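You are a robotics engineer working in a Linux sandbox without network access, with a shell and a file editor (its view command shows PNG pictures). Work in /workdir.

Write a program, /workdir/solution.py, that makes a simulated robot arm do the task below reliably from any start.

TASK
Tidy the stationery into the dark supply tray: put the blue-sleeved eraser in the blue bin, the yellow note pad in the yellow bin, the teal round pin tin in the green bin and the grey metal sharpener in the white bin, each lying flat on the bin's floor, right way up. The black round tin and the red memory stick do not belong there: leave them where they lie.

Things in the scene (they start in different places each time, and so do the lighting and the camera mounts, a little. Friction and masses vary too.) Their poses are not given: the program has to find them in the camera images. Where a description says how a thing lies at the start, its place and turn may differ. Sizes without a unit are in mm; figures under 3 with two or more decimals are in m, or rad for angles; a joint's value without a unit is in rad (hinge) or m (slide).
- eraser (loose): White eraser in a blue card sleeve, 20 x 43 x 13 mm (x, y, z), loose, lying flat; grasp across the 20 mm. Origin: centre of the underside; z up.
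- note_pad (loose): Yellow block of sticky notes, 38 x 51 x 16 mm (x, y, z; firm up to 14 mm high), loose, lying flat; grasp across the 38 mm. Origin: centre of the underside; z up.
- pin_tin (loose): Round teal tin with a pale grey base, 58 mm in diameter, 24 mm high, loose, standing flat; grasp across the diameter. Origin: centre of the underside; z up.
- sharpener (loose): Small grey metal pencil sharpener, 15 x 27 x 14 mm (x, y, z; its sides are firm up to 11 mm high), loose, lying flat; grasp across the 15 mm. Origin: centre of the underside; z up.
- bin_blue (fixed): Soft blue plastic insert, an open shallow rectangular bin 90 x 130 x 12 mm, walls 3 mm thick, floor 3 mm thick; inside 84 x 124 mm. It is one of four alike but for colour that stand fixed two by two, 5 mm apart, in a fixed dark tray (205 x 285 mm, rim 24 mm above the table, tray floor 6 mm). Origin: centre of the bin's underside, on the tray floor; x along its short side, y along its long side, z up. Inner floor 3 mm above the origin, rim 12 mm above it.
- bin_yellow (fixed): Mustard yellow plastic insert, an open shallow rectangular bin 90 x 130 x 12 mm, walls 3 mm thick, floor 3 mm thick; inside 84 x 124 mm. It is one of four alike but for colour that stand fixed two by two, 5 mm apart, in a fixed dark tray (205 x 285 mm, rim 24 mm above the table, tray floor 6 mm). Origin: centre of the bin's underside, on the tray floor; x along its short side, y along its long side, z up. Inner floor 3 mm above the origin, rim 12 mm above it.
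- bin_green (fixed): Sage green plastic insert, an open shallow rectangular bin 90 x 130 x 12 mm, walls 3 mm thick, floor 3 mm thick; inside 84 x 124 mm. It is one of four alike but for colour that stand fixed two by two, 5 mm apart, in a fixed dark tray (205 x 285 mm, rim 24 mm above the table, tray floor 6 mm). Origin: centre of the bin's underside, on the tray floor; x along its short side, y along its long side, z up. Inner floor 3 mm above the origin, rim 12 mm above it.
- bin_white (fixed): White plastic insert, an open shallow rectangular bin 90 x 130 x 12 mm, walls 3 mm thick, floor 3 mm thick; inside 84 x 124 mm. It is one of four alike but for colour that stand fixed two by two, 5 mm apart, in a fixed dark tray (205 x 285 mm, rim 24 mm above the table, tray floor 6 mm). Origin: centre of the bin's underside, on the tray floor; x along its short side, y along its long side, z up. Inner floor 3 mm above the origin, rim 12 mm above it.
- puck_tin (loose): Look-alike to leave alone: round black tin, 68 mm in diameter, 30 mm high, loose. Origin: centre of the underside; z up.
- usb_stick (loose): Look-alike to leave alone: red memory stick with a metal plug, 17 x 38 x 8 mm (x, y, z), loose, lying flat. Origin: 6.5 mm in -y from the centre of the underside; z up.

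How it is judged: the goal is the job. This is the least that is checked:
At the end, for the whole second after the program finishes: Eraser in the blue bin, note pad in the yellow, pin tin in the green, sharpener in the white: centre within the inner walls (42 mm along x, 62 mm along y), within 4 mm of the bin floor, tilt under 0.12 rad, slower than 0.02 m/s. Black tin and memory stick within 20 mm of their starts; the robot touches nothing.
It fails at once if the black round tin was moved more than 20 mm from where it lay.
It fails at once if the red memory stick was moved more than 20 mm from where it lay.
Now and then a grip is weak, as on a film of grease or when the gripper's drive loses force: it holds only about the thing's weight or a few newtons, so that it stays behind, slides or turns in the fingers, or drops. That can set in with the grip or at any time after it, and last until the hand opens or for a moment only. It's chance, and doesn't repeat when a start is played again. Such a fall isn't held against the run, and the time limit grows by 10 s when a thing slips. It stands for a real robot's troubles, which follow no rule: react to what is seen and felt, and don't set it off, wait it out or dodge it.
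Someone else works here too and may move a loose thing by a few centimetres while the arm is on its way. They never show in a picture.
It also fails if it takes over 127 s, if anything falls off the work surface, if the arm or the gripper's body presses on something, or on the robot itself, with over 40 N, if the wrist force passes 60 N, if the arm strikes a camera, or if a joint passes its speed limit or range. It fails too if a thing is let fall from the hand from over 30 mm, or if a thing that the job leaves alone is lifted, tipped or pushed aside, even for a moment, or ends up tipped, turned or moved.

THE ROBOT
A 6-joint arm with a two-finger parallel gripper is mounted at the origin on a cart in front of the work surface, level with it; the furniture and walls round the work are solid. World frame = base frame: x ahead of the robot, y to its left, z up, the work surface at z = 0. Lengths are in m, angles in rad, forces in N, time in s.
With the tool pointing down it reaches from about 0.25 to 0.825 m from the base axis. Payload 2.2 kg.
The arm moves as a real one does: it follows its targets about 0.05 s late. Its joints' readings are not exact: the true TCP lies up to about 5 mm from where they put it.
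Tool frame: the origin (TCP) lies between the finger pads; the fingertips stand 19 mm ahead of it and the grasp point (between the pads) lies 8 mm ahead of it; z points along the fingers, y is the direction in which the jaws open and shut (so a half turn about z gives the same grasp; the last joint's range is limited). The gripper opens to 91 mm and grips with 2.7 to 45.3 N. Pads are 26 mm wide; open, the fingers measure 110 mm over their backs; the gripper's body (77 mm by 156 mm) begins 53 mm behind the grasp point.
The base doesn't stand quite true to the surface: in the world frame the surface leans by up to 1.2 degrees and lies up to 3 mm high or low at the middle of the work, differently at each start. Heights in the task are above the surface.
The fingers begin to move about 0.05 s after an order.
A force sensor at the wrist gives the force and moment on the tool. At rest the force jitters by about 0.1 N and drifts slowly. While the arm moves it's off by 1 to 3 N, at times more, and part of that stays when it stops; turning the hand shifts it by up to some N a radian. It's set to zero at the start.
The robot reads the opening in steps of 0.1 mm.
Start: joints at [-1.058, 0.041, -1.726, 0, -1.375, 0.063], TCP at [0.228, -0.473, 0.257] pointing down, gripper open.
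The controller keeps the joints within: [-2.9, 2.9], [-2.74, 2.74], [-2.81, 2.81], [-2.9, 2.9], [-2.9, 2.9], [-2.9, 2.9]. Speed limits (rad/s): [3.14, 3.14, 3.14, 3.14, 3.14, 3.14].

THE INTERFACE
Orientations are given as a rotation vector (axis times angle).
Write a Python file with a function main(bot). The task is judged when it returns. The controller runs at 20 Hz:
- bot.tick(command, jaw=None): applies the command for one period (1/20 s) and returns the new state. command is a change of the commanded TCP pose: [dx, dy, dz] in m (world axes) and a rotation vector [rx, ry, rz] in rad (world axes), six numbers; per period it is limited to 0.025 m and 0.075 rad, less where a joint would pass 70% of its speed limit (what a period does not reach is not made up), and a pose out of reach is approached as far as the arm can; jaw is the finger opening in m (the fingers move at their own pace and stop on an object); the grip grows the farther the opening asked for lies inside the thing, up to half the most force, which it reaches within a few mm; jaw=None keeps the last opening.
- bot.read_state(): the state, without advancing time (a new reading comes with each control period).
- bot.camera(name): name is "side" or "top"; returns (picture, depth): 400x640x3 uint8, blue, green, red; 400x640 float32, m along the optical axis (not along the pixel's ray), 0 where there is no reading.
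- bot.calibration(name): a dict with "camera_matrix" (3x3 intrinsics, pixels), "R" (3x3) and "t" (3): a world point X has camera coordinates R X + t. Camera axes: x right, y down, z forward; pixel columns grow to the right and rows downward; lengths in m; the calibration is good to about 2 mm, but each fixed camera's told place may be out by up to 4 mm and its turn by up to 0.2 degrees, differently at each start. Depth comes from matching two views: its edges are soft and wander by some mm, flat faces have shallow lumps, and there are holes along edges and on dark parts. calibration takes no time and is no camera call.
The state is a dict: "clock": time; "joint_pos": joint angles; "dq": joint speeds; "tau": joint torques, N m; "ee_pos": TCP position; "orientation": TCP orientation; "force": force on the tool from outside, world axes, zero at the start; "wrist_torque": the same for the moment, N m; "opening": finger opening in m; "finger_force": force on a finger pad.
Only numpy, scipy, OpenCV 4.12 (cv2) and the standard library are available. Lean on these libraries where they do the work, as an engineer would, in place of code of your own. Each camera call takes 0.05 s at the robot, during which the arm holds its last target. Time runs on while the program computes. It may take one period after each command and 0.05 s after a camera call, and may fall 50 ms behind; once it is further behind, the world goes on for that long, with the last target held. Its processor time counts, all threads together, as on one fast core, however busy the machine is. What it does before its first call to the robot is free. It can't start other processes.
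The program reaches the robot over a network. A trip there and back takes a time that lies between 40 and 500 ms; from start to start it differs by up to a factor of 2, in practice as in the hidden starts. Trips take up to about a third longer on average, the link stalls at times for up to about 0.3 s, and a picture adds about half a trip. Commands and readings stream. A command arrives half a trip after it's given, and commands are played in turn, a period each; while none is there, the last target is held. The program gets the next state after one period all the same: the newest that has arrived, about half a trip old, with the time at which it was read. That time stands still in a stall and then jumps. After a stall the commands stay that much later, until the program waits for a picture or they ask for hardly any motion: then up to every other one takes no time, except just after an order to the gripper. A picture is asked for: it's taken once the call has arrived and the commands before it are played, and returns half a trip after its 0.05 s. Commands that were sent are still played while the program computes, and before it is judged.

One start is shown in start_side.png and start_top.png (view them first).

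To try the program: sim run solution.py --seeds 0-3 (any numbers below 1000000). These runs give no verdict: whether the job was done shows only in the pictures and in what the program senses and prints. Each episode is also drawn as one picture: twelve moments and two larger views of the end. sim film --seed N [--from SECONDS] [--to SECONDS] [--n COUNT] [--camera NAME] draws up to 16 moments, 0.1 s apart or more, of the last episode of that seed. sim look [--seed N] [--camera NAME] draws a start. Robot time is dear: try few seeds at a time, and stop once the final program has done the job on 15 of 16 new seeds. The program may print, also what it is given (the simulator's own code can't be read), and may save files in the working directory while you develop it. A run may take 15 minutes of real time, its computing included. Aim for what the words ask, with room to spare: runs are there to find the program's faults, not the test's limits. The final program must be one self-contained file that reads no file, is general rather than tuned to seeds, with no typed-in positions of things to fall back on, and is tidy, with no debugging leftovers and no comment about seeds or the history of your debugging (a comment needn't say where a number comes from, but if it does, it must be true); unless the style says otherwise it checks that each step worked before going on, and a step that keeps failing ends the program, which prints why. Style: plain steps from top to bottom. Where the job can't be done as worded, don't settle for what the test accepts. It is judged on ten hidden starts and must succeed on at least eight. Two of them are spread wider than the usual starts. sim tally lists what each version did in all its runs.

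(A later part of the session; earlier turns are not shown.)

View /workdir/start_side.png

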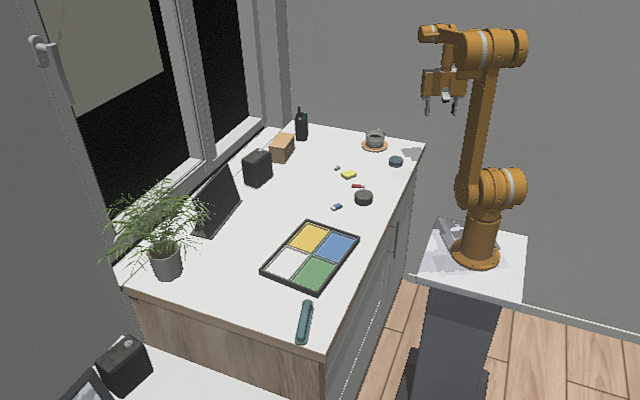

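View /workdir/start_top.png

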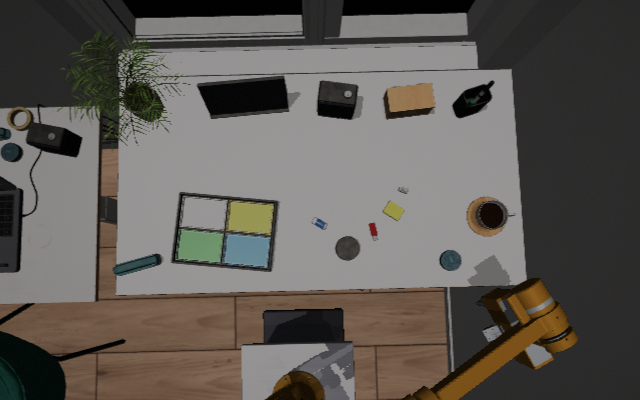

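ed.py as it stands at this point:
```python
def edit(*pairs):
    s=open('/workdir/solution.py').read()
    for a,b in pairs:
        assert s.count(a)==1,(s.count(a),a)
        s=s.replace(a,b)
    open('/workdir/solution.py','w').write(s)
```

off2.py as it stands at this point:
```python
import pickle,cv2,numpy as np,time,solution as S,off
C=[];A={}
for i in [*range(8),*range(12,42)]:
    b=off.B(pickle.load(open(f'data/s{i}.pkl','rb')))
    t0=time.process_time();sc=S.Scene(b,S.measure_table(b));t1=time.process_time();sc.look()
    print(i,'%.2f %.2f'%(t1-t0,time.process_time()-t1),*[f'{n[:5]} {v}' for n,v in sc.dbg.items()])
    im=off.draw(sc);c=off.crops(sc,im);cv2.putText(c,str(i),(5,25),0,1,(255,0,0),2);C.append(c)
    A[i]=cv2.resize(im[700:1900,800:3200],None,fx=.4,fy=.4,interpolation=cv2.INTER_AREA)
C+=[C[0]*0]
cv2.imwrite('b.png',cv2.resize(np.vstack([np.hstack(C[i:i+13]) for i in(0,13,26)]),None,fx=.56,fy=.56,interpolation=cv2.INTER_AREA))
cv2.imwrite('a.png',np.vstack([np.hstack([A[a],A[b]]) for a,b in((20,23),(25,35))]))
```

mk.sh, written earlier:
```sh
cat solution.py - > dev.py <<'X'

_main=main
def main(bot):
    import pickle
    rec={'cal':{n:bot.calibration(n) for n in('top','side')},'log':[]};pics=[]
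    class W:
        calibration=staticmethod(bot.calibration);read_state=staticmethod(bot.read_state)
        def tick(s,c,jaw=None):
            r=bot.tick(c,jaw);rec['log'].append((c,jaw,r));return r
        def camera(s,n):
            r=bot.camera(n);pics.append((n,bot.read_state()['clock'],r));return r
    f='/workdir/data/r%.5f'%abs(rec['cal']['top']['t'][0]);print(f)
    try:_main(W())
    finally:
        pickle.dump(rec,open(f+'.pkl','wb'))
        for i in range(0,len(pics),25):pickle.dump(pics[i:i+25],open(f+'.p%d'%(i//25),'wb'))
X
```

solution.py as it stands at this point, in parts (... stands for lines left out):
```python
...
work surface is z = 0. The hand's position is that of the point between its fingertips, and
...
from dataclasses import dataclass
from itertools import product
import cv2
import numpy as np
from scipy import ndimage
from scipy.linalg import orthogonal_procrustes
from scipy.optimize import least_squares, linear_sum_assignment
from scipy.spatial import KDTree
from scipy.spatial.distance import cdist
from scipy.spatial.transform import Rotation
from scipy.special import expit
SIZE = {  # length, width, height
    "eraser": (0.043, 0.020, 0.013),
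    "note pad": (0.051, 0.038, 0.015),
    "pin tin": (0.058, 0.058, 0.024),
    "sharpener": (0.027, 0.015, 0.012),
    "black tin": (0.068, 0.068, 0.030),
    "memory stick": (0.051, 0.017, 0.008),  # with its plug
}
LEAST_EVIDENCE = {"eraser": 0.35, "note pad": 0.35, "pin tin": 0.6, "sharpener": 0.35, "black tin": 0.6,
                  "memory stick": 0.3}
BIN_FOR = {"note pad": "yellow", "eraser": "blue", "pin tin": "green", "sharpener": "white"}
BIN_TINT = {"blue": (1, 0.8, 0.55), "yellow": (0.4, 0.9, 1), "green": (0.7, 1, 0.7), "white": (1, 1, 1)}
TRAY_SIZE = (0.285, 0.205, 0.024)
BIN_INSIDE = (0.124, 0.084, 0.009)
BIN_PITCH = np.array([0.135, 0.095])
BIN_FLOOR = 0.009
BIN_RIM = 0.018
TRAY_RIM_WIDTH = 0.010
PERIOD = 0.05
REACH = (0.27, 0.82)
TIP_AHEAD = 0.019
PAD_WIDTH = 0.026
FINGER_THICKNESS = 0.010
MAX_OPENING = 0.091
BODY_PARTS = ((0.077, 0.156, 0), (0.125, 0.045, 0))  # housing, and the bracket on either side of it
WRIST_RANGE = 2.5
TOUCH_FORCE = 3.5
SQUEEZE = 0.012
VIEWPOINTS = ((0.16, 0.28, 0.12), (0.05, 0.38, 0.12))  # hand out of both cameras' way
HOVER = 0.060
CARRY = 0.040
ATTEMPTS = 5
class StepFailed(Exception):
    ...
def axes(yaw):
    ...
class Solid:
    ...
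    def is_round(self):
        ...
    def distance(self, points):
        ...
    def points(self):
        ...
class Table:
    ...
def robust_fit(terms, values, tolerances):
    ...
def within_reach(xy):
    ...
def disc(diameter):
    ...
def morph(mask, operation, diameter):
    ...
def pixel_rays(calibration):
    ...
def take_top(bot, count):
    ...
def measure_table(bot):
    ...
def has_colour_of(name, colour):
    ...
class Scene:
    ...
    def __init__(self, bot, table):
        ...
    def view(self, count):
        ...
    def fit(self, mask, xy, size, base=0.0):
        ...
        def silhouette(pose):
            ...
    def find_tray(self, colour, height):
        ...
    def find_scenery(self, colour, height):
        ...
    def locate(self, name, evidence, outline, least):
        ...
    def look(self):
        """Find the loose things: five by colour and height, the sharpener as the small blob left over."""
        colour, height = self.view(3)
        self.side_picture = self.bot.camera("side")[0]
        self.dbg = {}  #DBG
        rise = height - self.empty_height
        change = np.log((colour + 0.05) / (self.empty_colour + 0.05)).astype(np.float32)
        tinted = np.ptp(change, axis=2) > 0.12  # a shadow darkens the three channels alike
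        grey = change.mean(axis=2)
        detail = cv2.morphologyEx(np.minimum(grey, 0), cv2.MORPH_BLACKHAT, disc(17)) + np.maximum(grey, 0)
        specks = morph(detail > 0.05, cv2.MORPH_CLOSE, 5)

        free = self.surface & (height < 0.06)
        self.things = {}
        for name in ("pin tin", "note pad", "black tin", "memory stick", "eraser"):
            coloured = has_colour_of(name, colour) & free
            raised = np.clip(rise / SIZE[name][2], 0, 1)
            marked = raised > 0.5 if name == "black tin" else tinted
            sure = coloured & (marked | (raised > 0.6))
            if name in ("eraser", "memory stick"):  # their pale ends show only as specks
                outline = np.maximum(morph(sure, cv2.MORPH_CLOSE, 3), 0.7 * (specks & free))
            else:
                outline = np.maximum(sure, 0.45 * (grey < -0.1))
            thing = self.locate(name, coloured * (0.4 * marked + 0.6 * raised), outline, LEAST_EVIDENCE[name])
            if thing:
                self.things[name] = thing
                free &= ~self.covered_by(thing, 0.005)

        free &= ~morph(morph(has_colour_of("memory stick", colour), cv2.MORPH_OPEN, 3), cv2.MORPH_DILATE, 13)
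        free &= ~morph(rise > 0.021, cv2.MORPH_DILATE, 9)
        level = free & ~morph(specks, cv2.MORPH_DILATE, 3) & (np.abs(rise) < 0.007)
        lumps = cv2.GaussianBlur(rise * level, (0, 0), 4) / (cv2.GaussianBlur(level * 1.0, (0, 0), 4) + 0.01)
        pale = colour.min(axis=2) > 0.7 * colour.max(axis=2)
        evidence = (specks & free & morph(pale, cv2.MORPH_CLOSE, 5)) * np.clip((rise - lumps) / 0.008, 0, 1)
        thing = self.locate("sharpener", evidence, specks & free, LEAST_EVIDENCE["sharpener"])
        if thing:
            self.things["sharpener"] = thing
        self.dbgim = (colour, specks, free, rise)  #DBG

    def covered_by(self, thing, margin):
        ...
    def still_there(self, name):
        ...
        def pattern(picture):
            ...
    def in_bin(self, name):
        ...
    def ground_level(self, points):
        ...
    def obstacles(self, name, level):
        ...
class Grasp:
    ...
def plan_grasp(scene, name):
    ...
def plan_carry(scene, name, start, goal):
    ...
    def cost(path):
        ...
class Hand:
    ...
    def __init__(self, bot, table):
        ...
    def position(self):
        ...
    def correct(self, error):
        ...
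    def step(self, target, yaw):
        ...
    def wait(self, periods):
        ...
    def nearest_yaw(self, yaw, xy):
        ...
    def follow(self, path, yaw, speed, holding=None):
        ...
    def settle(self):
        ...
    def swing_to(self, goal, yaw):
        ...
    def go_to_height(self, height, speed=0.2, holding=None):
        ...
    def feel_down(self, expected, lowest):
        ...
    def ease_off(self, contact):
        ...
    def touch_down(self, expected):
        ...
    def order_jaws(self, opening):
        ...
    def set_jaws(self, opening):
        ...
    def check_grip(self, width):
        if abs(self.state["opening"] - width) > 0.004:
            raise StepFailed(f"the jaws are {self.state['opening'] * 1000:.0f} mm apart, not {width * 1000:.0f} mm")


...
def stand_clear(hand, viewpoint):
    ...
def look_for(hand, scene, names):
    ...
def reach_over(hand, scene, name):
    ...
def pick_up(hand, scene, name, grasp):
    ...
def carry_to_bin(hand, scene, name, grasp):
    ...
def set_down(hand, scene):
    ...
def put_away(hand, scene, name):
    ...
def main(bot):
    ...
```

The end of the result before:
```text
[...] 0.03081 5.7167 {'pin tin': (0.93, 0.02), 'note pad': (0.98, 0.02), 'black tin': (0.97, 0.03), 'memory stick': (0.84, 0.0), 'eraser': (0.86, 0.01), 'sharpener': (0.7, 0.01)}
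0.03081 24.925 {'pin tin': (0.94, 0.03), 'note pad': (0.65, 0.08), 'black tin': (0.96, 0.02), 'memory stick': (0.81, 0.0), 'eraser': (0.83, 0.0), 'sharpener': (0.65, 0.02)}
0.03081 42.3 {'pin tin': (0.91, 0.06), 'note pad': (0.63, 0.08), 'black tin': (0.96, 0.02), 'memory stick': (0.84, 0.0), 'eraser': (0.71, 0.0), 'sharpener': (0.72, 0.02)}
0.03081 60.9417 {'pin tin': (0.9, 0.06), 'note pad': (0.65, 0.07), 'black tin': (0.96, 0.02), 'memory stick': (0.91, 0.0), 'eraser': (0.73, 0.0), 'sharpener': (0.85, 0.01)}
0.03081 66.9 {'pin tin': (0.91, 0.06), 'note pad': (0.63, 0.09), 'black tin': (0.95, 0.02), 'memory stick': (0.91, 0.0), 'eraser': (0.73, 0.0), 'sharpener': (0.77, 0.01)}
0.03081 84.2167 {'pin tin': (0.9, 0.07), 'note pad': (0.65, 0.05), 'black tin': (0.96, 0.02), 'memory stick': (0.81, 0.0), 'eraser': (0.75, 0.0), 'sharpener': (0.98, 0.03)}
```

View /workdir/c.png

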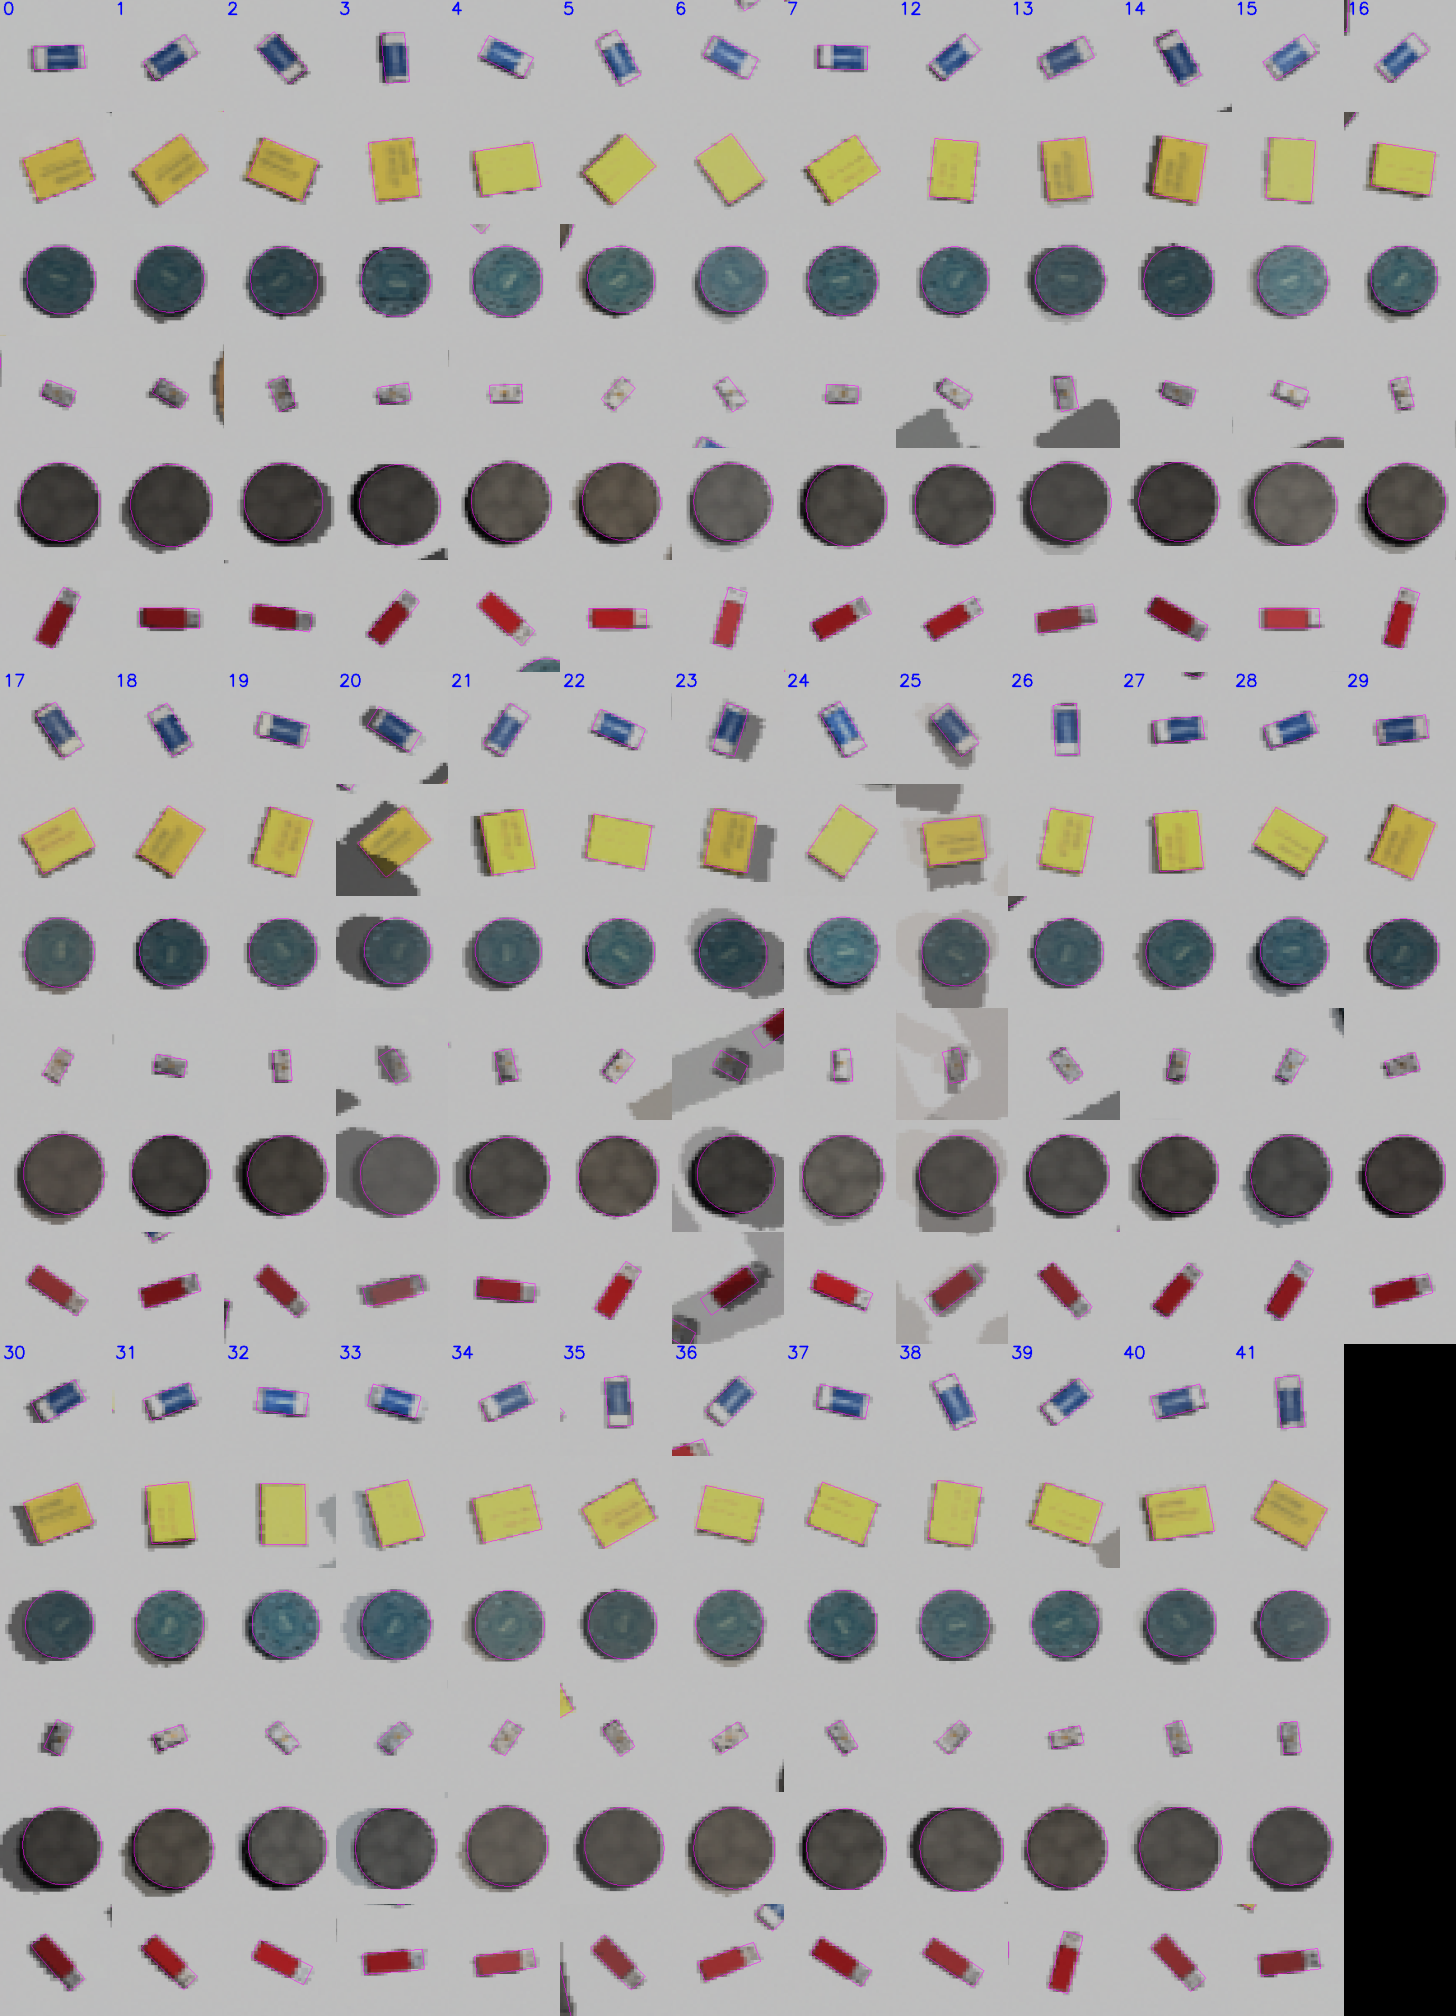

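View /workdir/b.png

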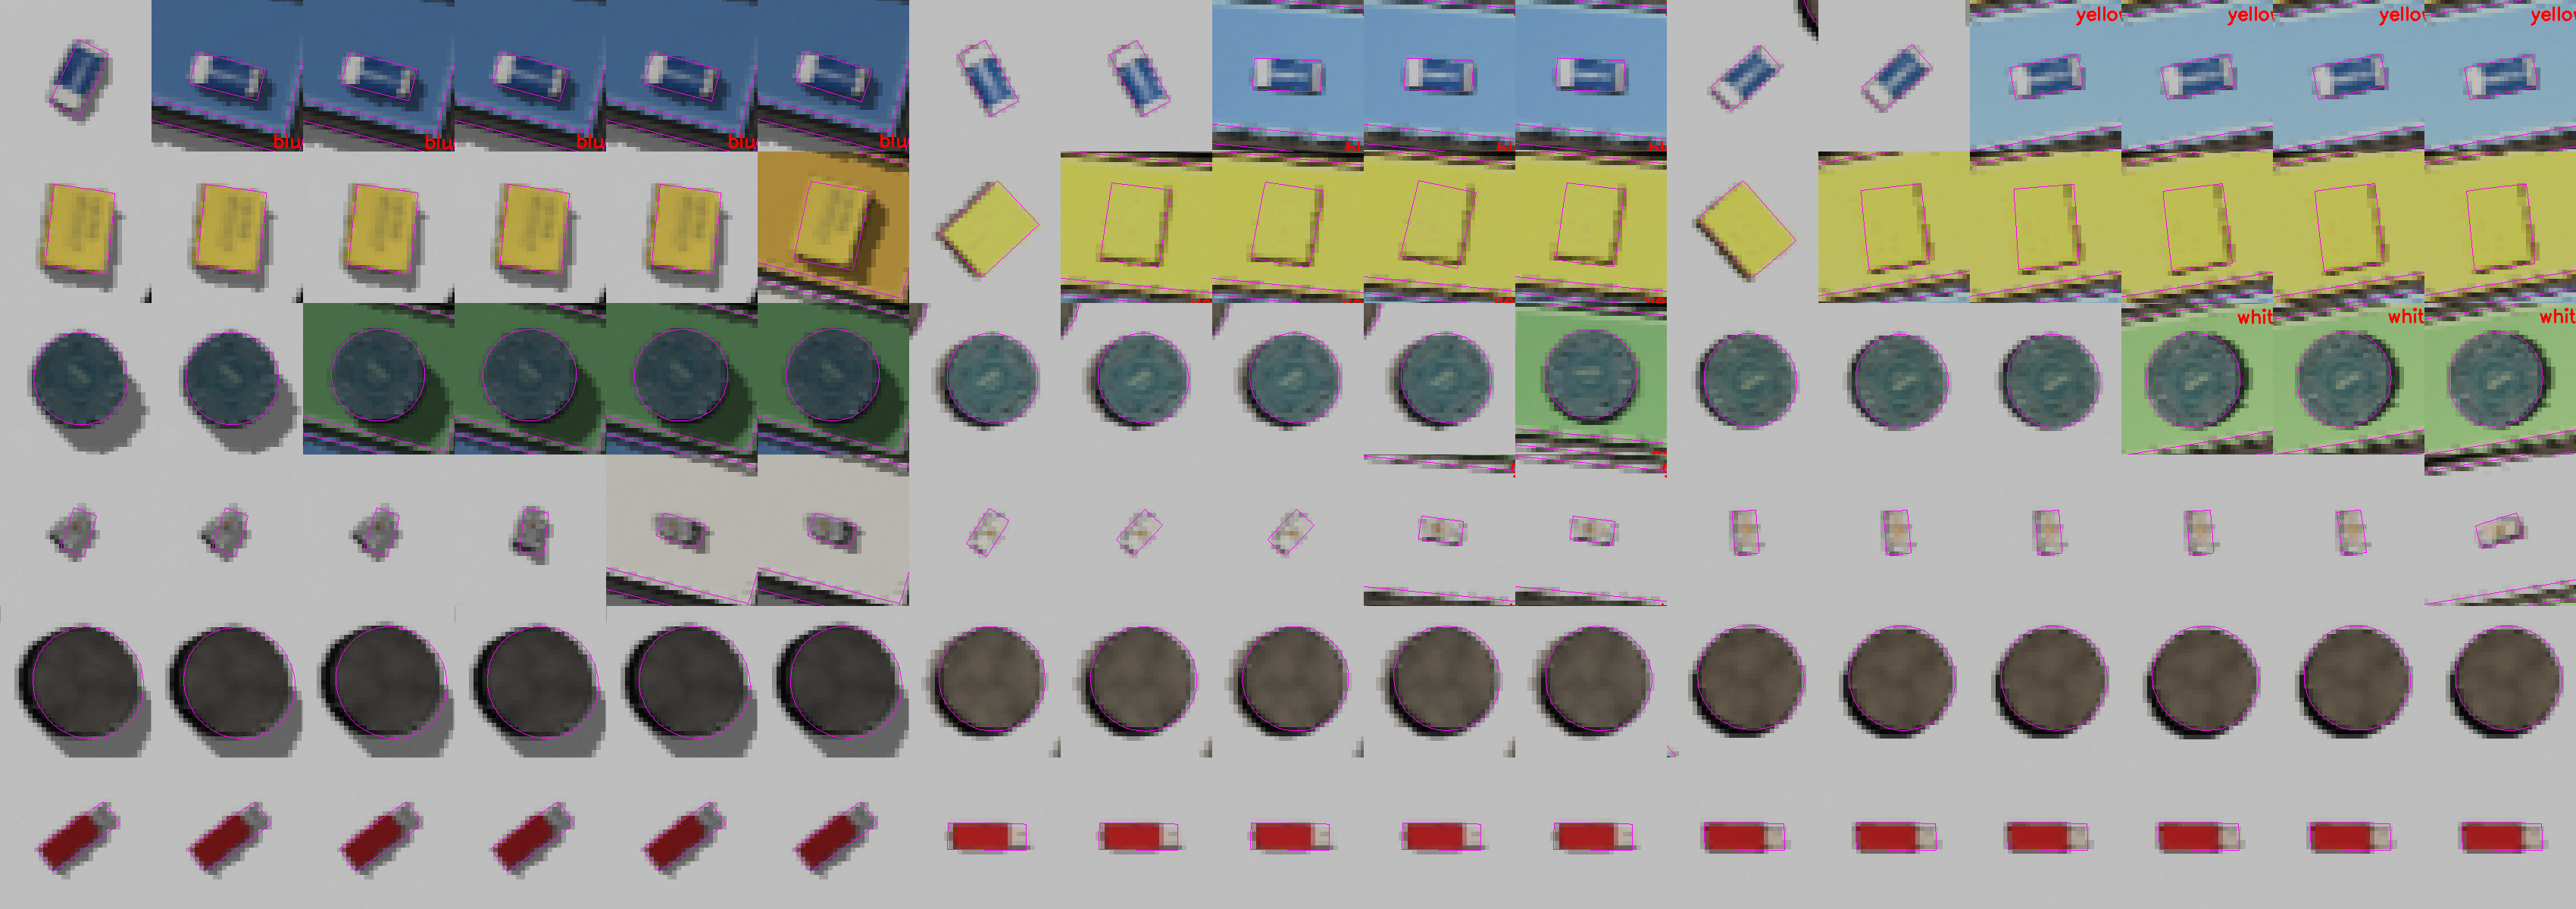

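```bash
cd /workdir; python3 - <<'E'
from ed import edit
edit(
("        evidence = (specks & free & morph(pale","        rough = cv2.morphologyEx(grey, cv2.MORPH_GRADIENT, disc(3)) > 0.04  # a shadow is even inside\n        evidence = (specks & free & rough & morph(pale"),
('evidence, specks & free, LEAST','evidence, (specks & free) * np.where(rough, 1, 0.5), LEAST'),
('"note pad": 0.35','"note pad": 0.3'),
('width) > 0.004:','width) > 0.003:'),
)
E
OMP_NUM_THREADS=1 OPENBLAS_NUM_THREADS=1 python3 off2.py | grep -v tray | awk '{printf "%s %s%s; ",$1,$(NF-1),$NF}'; echo; rm data/r*; sh mk.sh; sim run dev.py --seeds 20,23,25,33,35
```

```bash
cd /workdir; cat > mkdrop.sh <<'E'
sh mk.sh; cat dev.py - > drop.py <<'X'

_carry=carry_to_bin;_done=[]
def carry_to_bin(hand,scene,name,grasp):
    rng=np.random.default_rng(int(abs(grasp.xy[0])*1e5));step=hand.step
    odd=int(abs(scene.eye[0])*1e5)%2
    if name not in _done and list(BIN_FOR).index(name) in((0,3),(1,2))[odd]:
        d=rng.uniform(.045,.10);goal=scene.bins[BIN_FOR[name]]
        def s(t,y):
            step(t,y)
            if name not in _done and np.linalg.norm(t[:2]-goal.xy)<d and scene.tray.distance(t[:2])<0:
                _done.append(name);print('   DROP',name,hand.state['clock']);hand.bot.tick(np.zeros(6),grasp.width+.004)
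                for i in range(5):hand.bot.tick(np.zeros(6))
                hand.bot.tick(np.zeros(6),hand.jaw)
        hand.step=s
    try:_carry(hand,scene,name,grasp)
    finally:hand.step=step
CARRY=0.037
X
E
sh mkdrop.sh; sim run drop.py --seeds 12,13,15,17
```

```text
0 (0.95,0.02); 1 (0.99,0.05); 2 (0.75,0.12); 3 (0.9,0.03); 4 (0.95,0.05); 5 (0.93,0.04); 6 (0.92,0.05); 7 (0.84,0.1); 12 (0.97,0.06); 13 (0.98,0.05); 14 (0.88,0.17); 15 (0.92,0.07); 16 (0.91,0.03); 17 (0.98,0.02); 18 (0.96,0.18); 19 (0.88,0.07); 20 (0.97,0.38); 21 (0.91,0.1); 22 (0.97,0.08); 23 (1.0,0.19); 24 (0.95,0.12); 25 (1.0,0.13); 26 (0.94,0.13); 27 (0.95,0.04); 28 (0.89,0.04); 29 (0.95,0.06); 30 (0.96,0.13); 31 (0.95,0.12); 32 (0.93,0.34); 33 (0.9,0.23); 34 (0.82,0.11); 35 (0.95,0.28); 36 (0.94,0.06); 37 (0.84,0.03); 38 (0.91,0.15); 39 (0.98,0.14); 40 (0.99,0.08); 41 (0.91,0.08); 
seed 20: ran (68.83 s, 2.04 s of it while the program computed)
  peaks (forces smoothed over 0.04 s; joint_speed as a share of its limit): {'wrist_N': 13.94, 'joint_speed': 0.57}; upsets: ['eraser was moved 26 mm at 1.7 s']
  printed:
    /workdir/data/r0.04577
       tray 1.0 [1.1 1.9] 1.1
       grasp sharpener [0.404, -0.281, 0.0, 0.0, 0.448, 0.0, 0.015, 0.047, 0.028] 4.5167
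       side sharpener 1.0 [0 0]
       pick contact 0.7 now 2.1 open 14.7 f 22.6 11.9917
       place contact 12.0 open 14.7 17.3417
       off sharpener [-1.4  3.1] 178 (0.9, 0.41) [-2.3 -0.  -0.7]
    sharpener: in the white bin
       grasp pin tin [0.624, -0.314, 0.0, 0.0, 3.331, 0.0, 0.058, 0.09, 0.028] 20.2917
       side pin tin 1.0 [0 0]
       pick contact -0.1 now 1.6 open 56.9 f 22.7 27.4333
       place contact 11.8 open 56.9 33.2833
       off pin tin [0.1 3.8] 140 (0.92, 0.0) [-2.3  0.4 -0.6]
    pin tin: in the green bin
       grasp eraser [0.502, -0.099, 0.0, 0.0, 0.969, 0.0, 0.02, 0.052, 0.027] 36.0333
       side eraser 0.99 [0 0]
       pick contact 0.5 now 1.3 open 18.7 f 22.7 43.1417
       place contact 10.7 open 18.7 48.0917
       off eraser [0.9 1.1] 176 (0.83, 0.08) [-2.8  0.4 -1.2]
    eraser: in the blue bin
       grasp note pad [0.459, -0.164, 0.0, 0.0, 2.233, 0.0, 0.038, 0.07, 0.028] 50.7917
       side note pad 1.0 [0 0]
       pick contact -0.0 now 2.1 open 37.9 f 22.6 58.275
       place contact 11.9 open 37.9 64.025
       off note pad [-5.   2.8] 68 (0.79, 0.06) [-2.8 -3.  -1.1]
    note pad: in the yellow bin
    Done: all four things were seen in their bins.
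seed 23: ran (119.26 s, 3.27 s of it while the program computed)
  peaks (forces smoothed over 0.04 s; joint_speed as a share of its limit): {'wrist_N': 14.38, 'joint_speed': 0.58}; upsets: ['eraser was moved 27 mm at 1.7 s']
  printed:
    /workdir/data/r0.07123
       tray 1.0 [-0.2  2.5] 0.0
       grasp note pad [0.671, -0.254, 0.0, 0.0, 2.978, 0.0, 0.038, 0.07, 0.028] 4.8167
       side note pad 1.0 [0 0]
       pick contact 2.7 now 1.4 open 38.2 f 22.3 12.175
       place contact 10.2 open 38.2 17.3833
       off note pad [0.8 2.1] 90 (0.88, 0.06) [ 0.1  0.5 -2.7]
    note pad: in the yellow bin
       grasp eraser [0.575, -0.181, 0.0, 0.0, -0.057, 0.0, 0.02, 0.052, 0.028] 20.4833
       side eraser 1.0 [0 0]
       pick contact 0.5 now 1.9 open 18.7 f 22.6 27.0667
       place contact 10.9 open 18.7 31.9667
       off eraser [0.8 0.2] 1 (0.83, 0.14) [-0.   0.6 -3.2]
    eraser: in the blue bin
       grasp pin tin [0.372, -0.315, 0.0, 0.0, 2.941, 0.0, 0.058, 0.09, 0.028] 34.7667
       side pin tin 1.0 [0 0]
       pick contact 1.0 now 2.1 open 57.4 f 22.6 42.8833
       place contact 9.8 open 57.4 49.2833
       off pin tin [-0.5 -0. ] 110 (0.93, 0.01) [-0.1  0.2 -4.2]
    pin tin: in the green bin
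       grasp sharpener [0.454, -0.231, 0.0, 0.0, 1.018, 0.0, 0.015, 0.039, 0.022] 52.0333
       side sharpener 0.99 [0 0]
       pick contact -0.3 now 2.0 open 25.7 f 22.6 60.0083
    sharpener: the jaws are 26 mm apart, not 15 mm
       at 60.0083 [ 0.45407046 -0.2314979   0.0020491 ]
       place contact 2.0 open 25.7 60.9583
       off sharpener [-341.3  127.8] 164 (0.9, 0.17) [-0.1  0.2 -3.9]
       grasp sharpener [0.452, -0.229, 0.0, 0.0, 1.084, 0.0, 0.015, 0.043, 0.024] 64.5583
       side sharpener 0.98 [0 0]
       pick contact 0.0 now 2.1 open 25.7 f 22.6 72.3333
    sharpener: the jaws are 26 mm apart, not 15 mm
       at 72.3333 [ 0.45138001 -0.22915249  0.00206312]
       place contact 2.0 open 25.7 73.2833
       off sharpener [-340.4  131.9] 157 (0.96, 0.16) [-0.1  0.2 -3.9]
       grasp sharpener [0.448, -0.227, 0.0, 0.0, 0.967, 0.0, 0.015, 0.047, 0.027] 76.8833
       side sharpener 0.97 [0 0]
       pick contact 0.0 now 2.1 open 25.7 f 22.6 84.625
    sharpener: the jaws are 26 mm apart, not 15 mm
       at 84.625 [ 0.4475556  -0.22744301  0.00206355]
       place contact 2.0 open 25.7 85.575
       off sharpener [-339.1  134.3] 162 (0.98, 0.16) [-0.1  0.2 -3.9]
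       grasp sharpener [0.446, -0.226, 0.0, 0.0, 1.047, 0.0, 0.015, 0.047, 0.027] 89.125
       side sharpener 0.97 [0 0]
       pick contact 0.0 now 2.0 open 25.7 f 22.6 96.875
    sharpener: the jaws are 26 mm apart, not 15 mm
       at 96.875 [ 0.44543477 -0.22568898  0.00201831]
       place contact 2.0 open 25.7 97.875
       off sharpener [-336.4  134.6] 92 (0.98, 0.16) [-0.1  0.2 -3.9]
       grasp sharpener [0.446, -0.223, 0.0, 0.0, -0.17, 0.0, 0.015, 0.047, 0.028] 101.525
       side sharpener 0.96 [0 0]
       pick contact -0.1 now 2.1 open 14.7 f 22.6 108.625
       place contact 9.9 open 14.7 113.525
       off sharpener [-6.7  0.2] 177 (0.94, 0.11) [-0.5  0.3 -3.8]
    sharpener: in the white bin
    Done: all four things were seen in their bins.
seed 25: ran (68.53 s, 2.0 s of it while the program computed)
  peaks (forces smoothed over 0.04 s; joint_speed as a share of its limit): {'wrist_N': 12.37, 'joint_speed': 0.41}
  printed:
    /workdir/data/r0.06210
       tray 1.0 [1.1 1. ] 0.3
       grasp note pad [0.639, -0.187, 0.0, 0.0, 1.737, 0.0, 0.038, 0.07, 0.028] 4.5
       side note pad 1.0 [0 0]
       pick contact 1.1 now 1.4 open 37.9 f 22.6 11.1583
       place contact 10.9 open 37.9 16.0083
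       off note pad [-1.   5.6] 85 (0.81, 0.01) [-0.  -0.6 -1.1]
    note pad: in the yellow bin
       grasp eraser [0.496, -0.395, 0.0, 0.0, 0.665, 0.0, 0.02, 0.052, 0.028] 19.0583
       side eraser 0.99 [0 0]
       pick contact -0.5 now 1.7 open 18.7 f 22.6 25.875
       place contact 14.1 open 18.6 31.375
       off eraser [ 0.8 11.8] 165 (0.73, 0.05) [-9.5 -0.  -0.7]
    eraser: in the blue bin
       grasp pin tin [0.494, -0.186, 0.0, 0.0, 3.078, 0.0, 0.058, 0.09, 0.028] 34.675
       side pin tin 1.0 [0 0]
       pick contact 0.6 now 1.9 open 56.7 f 22.6 42.0167
       place contact 11.5 open 56.7 47.2167
       off pin tin [1.  2.4] 154 (0.92, 0.0) [-9.4  1.  -1.3]
    pin tin: in the green bin
       grasp sharpener [0.35, -0.234, 0.0, 0.0, -0.004, 0.0, 0.015, 0.047, 0.028] 50.0167
       side sharpener 0.98 [0 0]
       pick contact 0.0 now 2.1 open 14.6 f 22.6 57.1833
       place contact 11.4 open 14.6 62.9833
       off sharpener [-7.7 -2. ] 168 (0.99, 0.4) [-7.8  0.9 -1.3]
    sharpener: in the white bin
    Done: all four things were seen in their bins.
seed 33: ran (75.73 s, 2.29 s of it while the program computed)
  peaks (forces smoothed over 0.04 s; joint_speed as a share of its limit): {'wrist_N': 9.53, 'joint_speed': 0.41}; upsets: ['eraser was moved 18 mm at 7.6 s']
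  printed:
    /workdir/data/r0.02043
       tray 1.0 [0.1 1.6] 0.6
       grasp eraser [0.683, -0.195, 0.0, 0.0, 1.244, 0.0, 0.02, 0.052, 0.028] 4.5583
       side eraser 0.97 [-4 -1]
    eraser: may have been moved, looking again
       grasp eraser [0.701, -0.193, 0.0, 0.0, 1.299, 0.0, 0.02, 0.052, 0.026] 11.3917
       side eraser 0.99 [0 0]
       pick contact -0.1 now 1.1 open 18.7 f 22.6 18.0083
       place contact 10.5 open 18.7 23.0583
       off eraser [-5.2  3.8] 2 (0.74, 0.09) [-2.9  0.4  0.1]
    eraser: in the blue bin
       grasp sharpener [0.578, -0.233, 0.0, 0.0, 2.284, 0.0, 0.015, 0.047, 0.028] 25.8583
       side sharpener 0.93 [0 0]
       pick contact 0.0 now 1.8 open 14.7 f 22.6 32.3083
       place contact 11.1 open 14.7 37.9083
       off sharpener [-0.2  0.5] 2 (0.94, 0.28) [-3.2  0.4  0.1]
    sharpener: in the white bin
       grasp note pad [0.612, -0.316, 0.0, 0.0, 0.241, 0.0, 0.038, 0.07, 0.028] 40.6583
       side note pad 0.99 [0 0]
       pick contact -0.1 now 1.4 open 37.9 f 22.6 47.3333
       place contact 11.0 open 37.9 53.7833
       off note pad [-0.7  5.2] 88 (0.89, 0.05) [-3.2  0.3  0.2]
    note pad: in the yellow bin
       grasp pin tin [0.478, -0.248, 0.0, 0.0, 2.844, 0.0, 0.058, 0.09, 0.028] 56.3833
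       side pin tin 0.96 [0 0]
       pick contact 0.2 now 1.9 open 56.9 f 22.6 64.0167
       place contact 11.3 open 56.9 70.9667
       off pin tin [2.7 1.7] 145 (0.95, 0.01) [-2.9  2.9  0. ]
    pin tin: in the green bin
    Done: all four things were seen in their bins.
seed 35: ran (79.3 s, 2.21 s of it while the program computed)
  peaks (forces smoothed over 0.04 s; joint_speed as a share of its limit): {'wrist_N': 15.56, 'joint_speed': 0.57}; upsets: ['eraser was moved 22 mm at 1.7 s']
  printed:
    /workdir/data/r0.04402
       tray 1.0 [-0.7  1.8] -0.1
       grasp eraser [0.579, -0.196, 0.0, 0.0, 0.059, 0.0, 0.02, 0.052, 0.028] 4.6833
       side eraser 0.99 [0 0]
       pick contact 1.6 now 1.8 open 18.7 f 22.6 11.525
       place contact 10.5 open 18.7 16.5833
       off eraser [1.1 3. ] 1 (0.64, 0.08) [-2.2 -0.5 -1.6]
    eraser: in the blue bin
       grasp sharpener [0.35, -0.29, 0.0, 0.0, 0.599, 0.0, 0.015, 0.047, 0.028] 19.5833
       side sharpener 0.39 [-4  0]
    sharpener: may have been moved, looking again
       grasp sharpener [0.35, -0.29, 0.0, 0.0, 0.599, 0.0, 0.015, 0.047, 0.028] 26.025
       pick contact -0.0 now 2.1 open 14.7 f 22.6 33.3417
       place contact 10.6 open 14.7 39.85
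       off sharpener [2.3 0.5] 1 (0.94, 0.1) [-2.5 -0.6 -1.6]
    sharpener: in the white bin
       grasp note pad [0.377, -0.22, 0.0, 0.0, 2.084, 0.0, 0.038, 0.07, 0.028] 42.85
       side note pad 1.0 [0 0]
       pick contact 0.0 now 2.0 open 37.9 f 22.6 51.25
       place contact 10.6 open 37.9 56.8417
       off note pad [ 0.7 -1. ] 92 (0.54, 0.04) [-2.7  0.1 -1.6]
    note pad: in the yellow bin
       grasp pin tin [0.451, -0.435, 0.0, 0.0, 2.667, 0.0, 0.058, 0.09, 0.027] 59.55
       side pin tin 0.99 [0 0]
       pick contact 0.0 now 0.9 open 56.7 f 22.7 67.4583
       place contact 9.6 open 56.7 73.65
       off pin tin [ 3.5 -0.3] 146 (0.93, 0.01) [-3.3  2.9 -1.7]
    pin tin: in the green bin
    Done: all four things were seen in their bins.
seed 20 drawn, picture: /workdir/pics/film_60_20.png
seed 23 drawn, picture: /workdir/pics/film_60_23.png
seed 25 drawn, picture: /workdir/pics/film_60_25.png
seed 33 drawn, picture: /workdir/pics/film_60_33.png
seed 35 drawn, picture: /workdir/pics/film_60_35.png
5 run
```

```text
seed 12: ran (84.14 s, 2.92 s of it while the program computed)
  peaks (forces smoothed over 0.04 s; joint_speed as a share of its limit): {'wrist_N': 28.28, 'joint_speed': 0.56}
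  printed:
    /workdir/data/r0.05707
       tray 1.0 [1.1 1.2] -0.1
       grasp eraser [0.624, -0.338, 0.0, 0.0, 2.303, 0.0, 0.02, 0.052, 0.028] 4.575
       side eraser 1.0 [0 0]
       pick contact 1.7 now 1.5 open 18.7 f 22.6 11.4833
       place contact 10.0 open 18.7 18.175
       off eraser [-0.5  3. ] 180 (0.71, 0.08) [-2.4  0.4 -1.7]
    eraser: in the blue bin
       grasp pin tin [0.546, -0.128, 0.0, 0.0, 2.982, 0.0, 0.058, 0.09, 0.028] 20.8333
       side pin tin 0.99 [0 0]
       pick contact 0.1 now 2.0 open 56.7 f 22.7 27.85
       place contact 10.2 open 56.7 32.7417
       off pin tin [5.1 0.3] 128 (0.93, 0.01) [-1.7  4.8 -1.8]
    pin tin: in the green bin
       grasp sharpener [0.363, -0.391, 0.0, 0.0, 1.033, 0.0, 0.015, 0.047, 0.028] 35.7417
       side sharpener 0.88 [0 0]
       pick contact 0.7 now 2.0 open 14.7 f 22.6 42.8167
       DROP sharpener 46.3167
    sharpener: the jaws are 19 mm apart, not 15 mm
       at 46.7167 [0.56401151 0.06606661 0.03803033]
       off sharpener [-44.7 -64.6] 156 (0.88, 0.03) [-1.7  4.8 -2.5]
       grasp sharpener [0.563, 0.081, 0.002, 0.003, 0.992, 0.009, 0.015, 0.023, -0.009] 49.2167
       side sharpener 0.94 [0 0]
       pick contact 16.9 now 19.1 open 3.2 f 8.5 54.725
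    sharpener: the jaws are 3 mm apart, not 15 mm
       at 54.725 [0.56290091 0.08123614 0.01909294]
       off sharpener [-43.8 -64.6] 152 (0.78, 0.03) [-1.7  4.8 -2.5]
       grasp sharpener [0.568, 0.088, 0.007, 0.01, 0.927, 0.009, 0.015, 0.023, -0.008] 57.3667
       side sharpener 0.91 [0 0]
       pick contact 16.8 now 19.0 open 3.4 f 9.1 62.6917
    sharpener: the jaws are 3 mm apart, not 15 mm
       at 62.6917 [0.56816749 0.08831271 0.01900691]
       off sharpener [-45.2 -63.8] 159 (0.84, 0.02) [-1.7  4.8 -2.5]
       grasp sharpener [0.566, 0.088, 0.006, 0.01, 1.04, 0.009, 0.015, 0.023, -0.01] 65.4583
       side sharpener 0.89 [0 0]
       pick contact 16.8 now 19.0 open 3.2 f 11.5 71.0667
    sharpener: the jaws are 3 mm apart, not 15 mm
       at 71.0667 [0.56648052 0.08792135 0.01897566]
       off sharpener [-44.1 -63.4] 166 (0.81, 0.02) [-1.7  4.8 -2.5]
       grasp sharpener [0.562, 0.086, 0.003, 0.007, 1.165, 0.009, 0.015, 0.023, -0.013] 73.725
       side sharpener 0.94 [0 0]
       pick contact 16.9 now 19.1 open 3.2 f 8.8 79.2
    sharpener: the jaws are 3 mm apart, not 15 mm
       at 79.2 [0.56268636 0.0859723  0.01905879]
       off sharpener [-45.5 -62.6] 164 (0.86, 0.02) [-1.7  4.8 -2.5]
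    Stopped: gave up on the sharpener after 5 attempts: the jaws are 3 mm apart, not 15 mm.
seed 13: ran (86.53 s, 2.71 s of it while the program computed)
  peaks (forces smoothed over 0.04 s; joint_speed as a share of its limit): {'wrist_N': 22.65, 'joint_speed': 0.38}; upsets: ['eraser was moved 32 mm at 1.4 s']
  printed:
    /workdir/data/r0.02024
       tray 1.0 [-1.9  2.2] -0.2
       grasp eraser [0.441, -0.285, 0.0, 0.0, 1.998, 0.0, 0.02, 0.052, 0.028] 4.6
       side eraser 0.99 [0 0]
       pick contact 1.0 now 2.0 open 18.7 f 22.6 12.0
       DROP eraser 15.15
    eraser: the jaws are 24 mm apart, not 20 mm
       at 15.55 [0.63878286 0.1454951  0.03901969]
       off eraser [-52.3  25.7] 160 (0.76, 0.13) [ 0.  0. -1.]
       grasp eraser [0.648, 0.156, 0.0, 0.0, 1.108, 0.019, 0.02, 0.052, 0.02] 18.2
       side eraser 0.99 [0 0]
       pick contact nan now 19.5 open 18.5 f 22.4 23.525
       place contact 18.2 open 18.5 26.475
       off eraser [-1.9  2.4] 176 (0.73, 0.09) [-1.9  0.2 -1. ]
    eraser: in the blue bin
       grasp pin tin [0.483, -0.392, 0.0, 0.0, 3.02, 0.0, 0.058, 0.09, 0.028] 29.625
       side pin tin 0.99 [0 0]
       pick contact -0.2 now 1.8 open 57.1 f 22.7 37.0917
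       DROP pin tin 39.9917
    pin tin: the jaws are 62 mm apart, not 58 mm
       at 40.3917 [0.5364369  0.02059961 0.0374535 ]
       place contact 37.7 open 56.9 41.3417
       off pin tin [-33.4   9. ] 16 (0.97, 0.0) [-1.9  0.2 -0.8]
       grasp pin tin [0.556, 0.05, 0.0, 0.0, 3.02, 0.025, 0.058, 0.09, 0.016] 44.0417
       side pin tin 0.98 [0 0]
       pick contact nan now 25.4 open 56.5 f 22.6 49.9917
    pin tin: the jaws are 52 mm apart, not 58 mm
       at 50.3917 [0.55297498 0.04987099 0.03276813]
       off pin tin [-32.    9.9] 101 (0.94, 0.0) [-1.9  0.2 -0.8]
    pin tin: in the green bin
       grasp sharpener [0.389, -0.359, 0.0, 0.0, 0.073, 0.0, 0.015, 0.047, 0.028] 52.8417
       side sharpener 0.64 [0 0]
       pick contact 0.3 now 2.0 open 14.7 f 22.6 59.7583
       place contact 8.4 open 15.0 65.5583
       off sharpener [ 0.6 -1.5] 2 (0.97, 0.11) [-0.4  0.  -1.1]
    sharpener: in the white bin
       grasp note pad [0.577, -0.231, 0.0, 0.0, 0.092, 0.0, 0.038, 0.066, 0.024] 68.9583
       side note pad 1.0 [0 0]
       pick contact -0.4 now 1.8 open 37.9 f 22.6 75.5583
       place contact 10.8 open 37.9 81.5083
       off note pad [0.9 5.4] 92 (0.6, 0.03) [-0.3  0.9 -0.7]
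    note pad: in the yellow bin
    Done: all four things were seen in their bins.
seed 15: ran (78.5 s, 2.27 s of it while the program computed)
  peaks (forces smoothed over 0.04 s; joint_speed as a share of its limit): {'wrist_N': 13.2, 'joint_speed': 0.58}
  printed:
    /workdir/data/r0.02617
       tray 1.0 [0.4 3.6] 0.1
       grasp eraser [0.658, -0.008, 0.0, 0.0, 2.165, 0.0, 0.02, 0.052, 0.028] 4.7333
       side eraser 1.0 [0 0]
       pick contact -2.1 now 1.7 open 18.7 f 22.6 11.5
       DROP eraser 13.0
    eraser: the jaws are 24 mm apart, not 20 mm
       at 13.4083 [0.53842313 0.06814611 0.0418263 ]
       off eraser [-13.6 -29.7] 6 (0.7, 0.03) [0.  0.  2.1]
    eraser: in the blue bin
       grasp pin tin [0.473, -0.251, 0.0, 0.0, 2.566, 0.0, 0.058, 0.09, 0.027] 15.75
       side pin tin 0.99 [0 0]
       pick contact 0.2 now 2.0 open 57.0 f 22.7 23.4
       DROP pin tin 25.8917
    pin tin: the jaws are 62 mm apart, not 58 mm
       at 26.2917 [0.39807867 0.04749546 0.03780373]
       off pin tin [-44.   -3.9] 110 (0.98, 0.04) [0.  0.  1.9]
       grasp pin tin [0.401, 0.066, 0.0, 0.0, 2.915, 0.025, 0.058, 0.09, 0.022] 28.5
       side pin tin 0.98 [0 0]
       pick contact nan now 25.5 open 58.3 f 22.0 35.75
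       place contact 25.1 open 58.3 40.25
       off pin tin [ 0.5 -0.4] 116 (0.94, 0.04) [0.3 1.2 1.9]
    pin tin: in the green bin
       grasp note pad [0.438, -0.162, 0.0, 0.0, -0.088, 0.0, 0.038, 0.07, 0.028] 42.55
       side note pad 1.0 [0 0]
       pick contact -0.0 now 2.1 open 37.9 f 22.6 49.725
       place contact 10.4 open 37.9 56.375
       off note pad [-2.5  4.7] 91 (0.53, 0.03) [-0.1 -0.2  1.9]
    note pad: in the yellow bin
       grasp sharpener [0.498, -0.33, 0.001, 0.004, 1.225, 0.0, 0.015, 0.047, 0.025] 58.975
       side sharpener 0.75 [0 0]
       pick contact 0.2 now 1.9 open 14.6 f 22.4 66.65
       place contact 10.1 open 14.6 73.4583
       off sharpener [-6.3  4.9] 4 (0.92, 0.04) [-3.8  0.6  1.7]
    sharpener: in the white bin
    Done: all four things were seen in their bins.
seed 17: ran (96.67 s, 3.08 s of it while the program computed)
  peaks (forces smoothed over 0.04 s; joint_speed as a share of its limit): {'wrist_N': 20.38, 'joint_speed': 0.47}
  printed:
    /workdir/data/r0.02315
       tray 1.0 [-0.1  1. ] 0.5
       grasp note pad [0.625, -0.166, 0.0, 0.0, 2.046, 0.0, 0.038, 0.07, 0.028] 4.7667
       side note pad 1.0 [0 0]
       pick contact 1.3 now 1.7 open 37.9 f 22.6 11.6083
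       place contact 9.1 open 38.0 16.0167
       off note pad [0.8 1.3] 90 (0.6, 0.05) [ 0.1  1.3 -1.3]
    note pad: in the yellow bin
       grasp eraser [0.376, -0.461, 0.0, 0.0, 0.523, 0.0, 0.02, 0.052, 0.028] 19.1667
       side eraser 0.99 [0 0]
       pick contact 0.1 now 1.9 open 18.7 f 22.7 26.4833
       DROP eraser 30.075
    eraser: the jaws are 24 mm apart, not 20 mm
       at 30.475 [0.55327736 0.03040763 0.03805165]
       off eraser [-46.7 -26.5] 176 (0.68, 0.04) [ 0.1  1.3 -1.5]
       grasp eraser [0.551, 0.041, 0.0, 0.0, 1.431, 0.025, 0.02, 0.052, 0.015] 32.975
       side eraser 0.99 [0 0]
       pick contact nan now 25.5 open 17.7 f 22.6 38.125
    eraser: the jaws are 15 mm apart, not 20 mm
       at 38.5167 [0.54874209 0.0409725  0.03136747]
       off eraser [-47.2 -16.3] 172 (0.7, 0.06) [ 0.1  1.3 -1.5]
       grasp eraser [0.541, 0.041, 0.0, 0.0, 1.369, 0.025, 0.02, 0.052, 0.016] 40.975
       side eraser 0.99 [0 0]
       pick contact nan now 25.6 open 17.8 f 22.6 46.3083
       place contact 21.9 open 17.9 49.9
       off eraser [-3.8  7. ] 1 (0.74, 0.08) [-5.5  1.7 -1.5]
    eraser: in the blue bin
       grasp sharpener [0.469, -0.076, 0.0, 0.0, 2.585, 0.0, 0.015, 0.047, 0.028] 52.5083
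       side sharpener 0.82 [0 0]
       pick contact 0.2 now 2.1 open 14.7 f 22.6 60.4167
       place contact 10.9 open 14.7 65.225
       off sharpener [-2.3  1.9] 0 (0.94, 0.03) [-7.   1.8 -1.7]
    sharpener: in the white bin
       grasp pin tin [0.473, -0.169, 0.0, 0.0, 3.079, 0.0, 0.058, 0.09, 0.028] 67.9167
       side pin tin 1.0 [0 0]
       pick contact -0.1 now 2.1 open 57.0 f 22.7 75.5917
       DROP pin tin 78.7917
    pin tin: the jaws are 62 mm apart, not 58 mm
       at 79.2 [0.68196416 0.16974082 0.03823544]
       place contact 37.7 open 56.6 80.15
       off pin tin [-30.1 -22. ] 136 (0.97, 0.01) [-7.   1.8 -1.6]
       grasp pin tin [0.651, 0.187, 0.0, 0.0, 3.079, 0.025, 0.058, 0.09, 0.022] 83.0
       side pin tin 0.99 [0 0]
       pick contact nan now 25.1 open 56.7 f 22.6 88.7333
       place contact 24.3 open 56.7 91.525
       off pin tin [ 2.  -0.1] 7 (0.94, 0.01) [-6.9  4.1 -1.6]
    pin tin: in the green bin
    Done: all four things were seen in their bins.
seed 12 drawn, picture: /workdir/pics/film_64_12.png
seed 13 drawn, picture: /workdir/pics/film_64_13.png
seed 15 drawn, picture: /workdir/pics/film_64_15.png
seed 17 drawn, picture: /workdir/pics/film_64_17.png
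4 run
```

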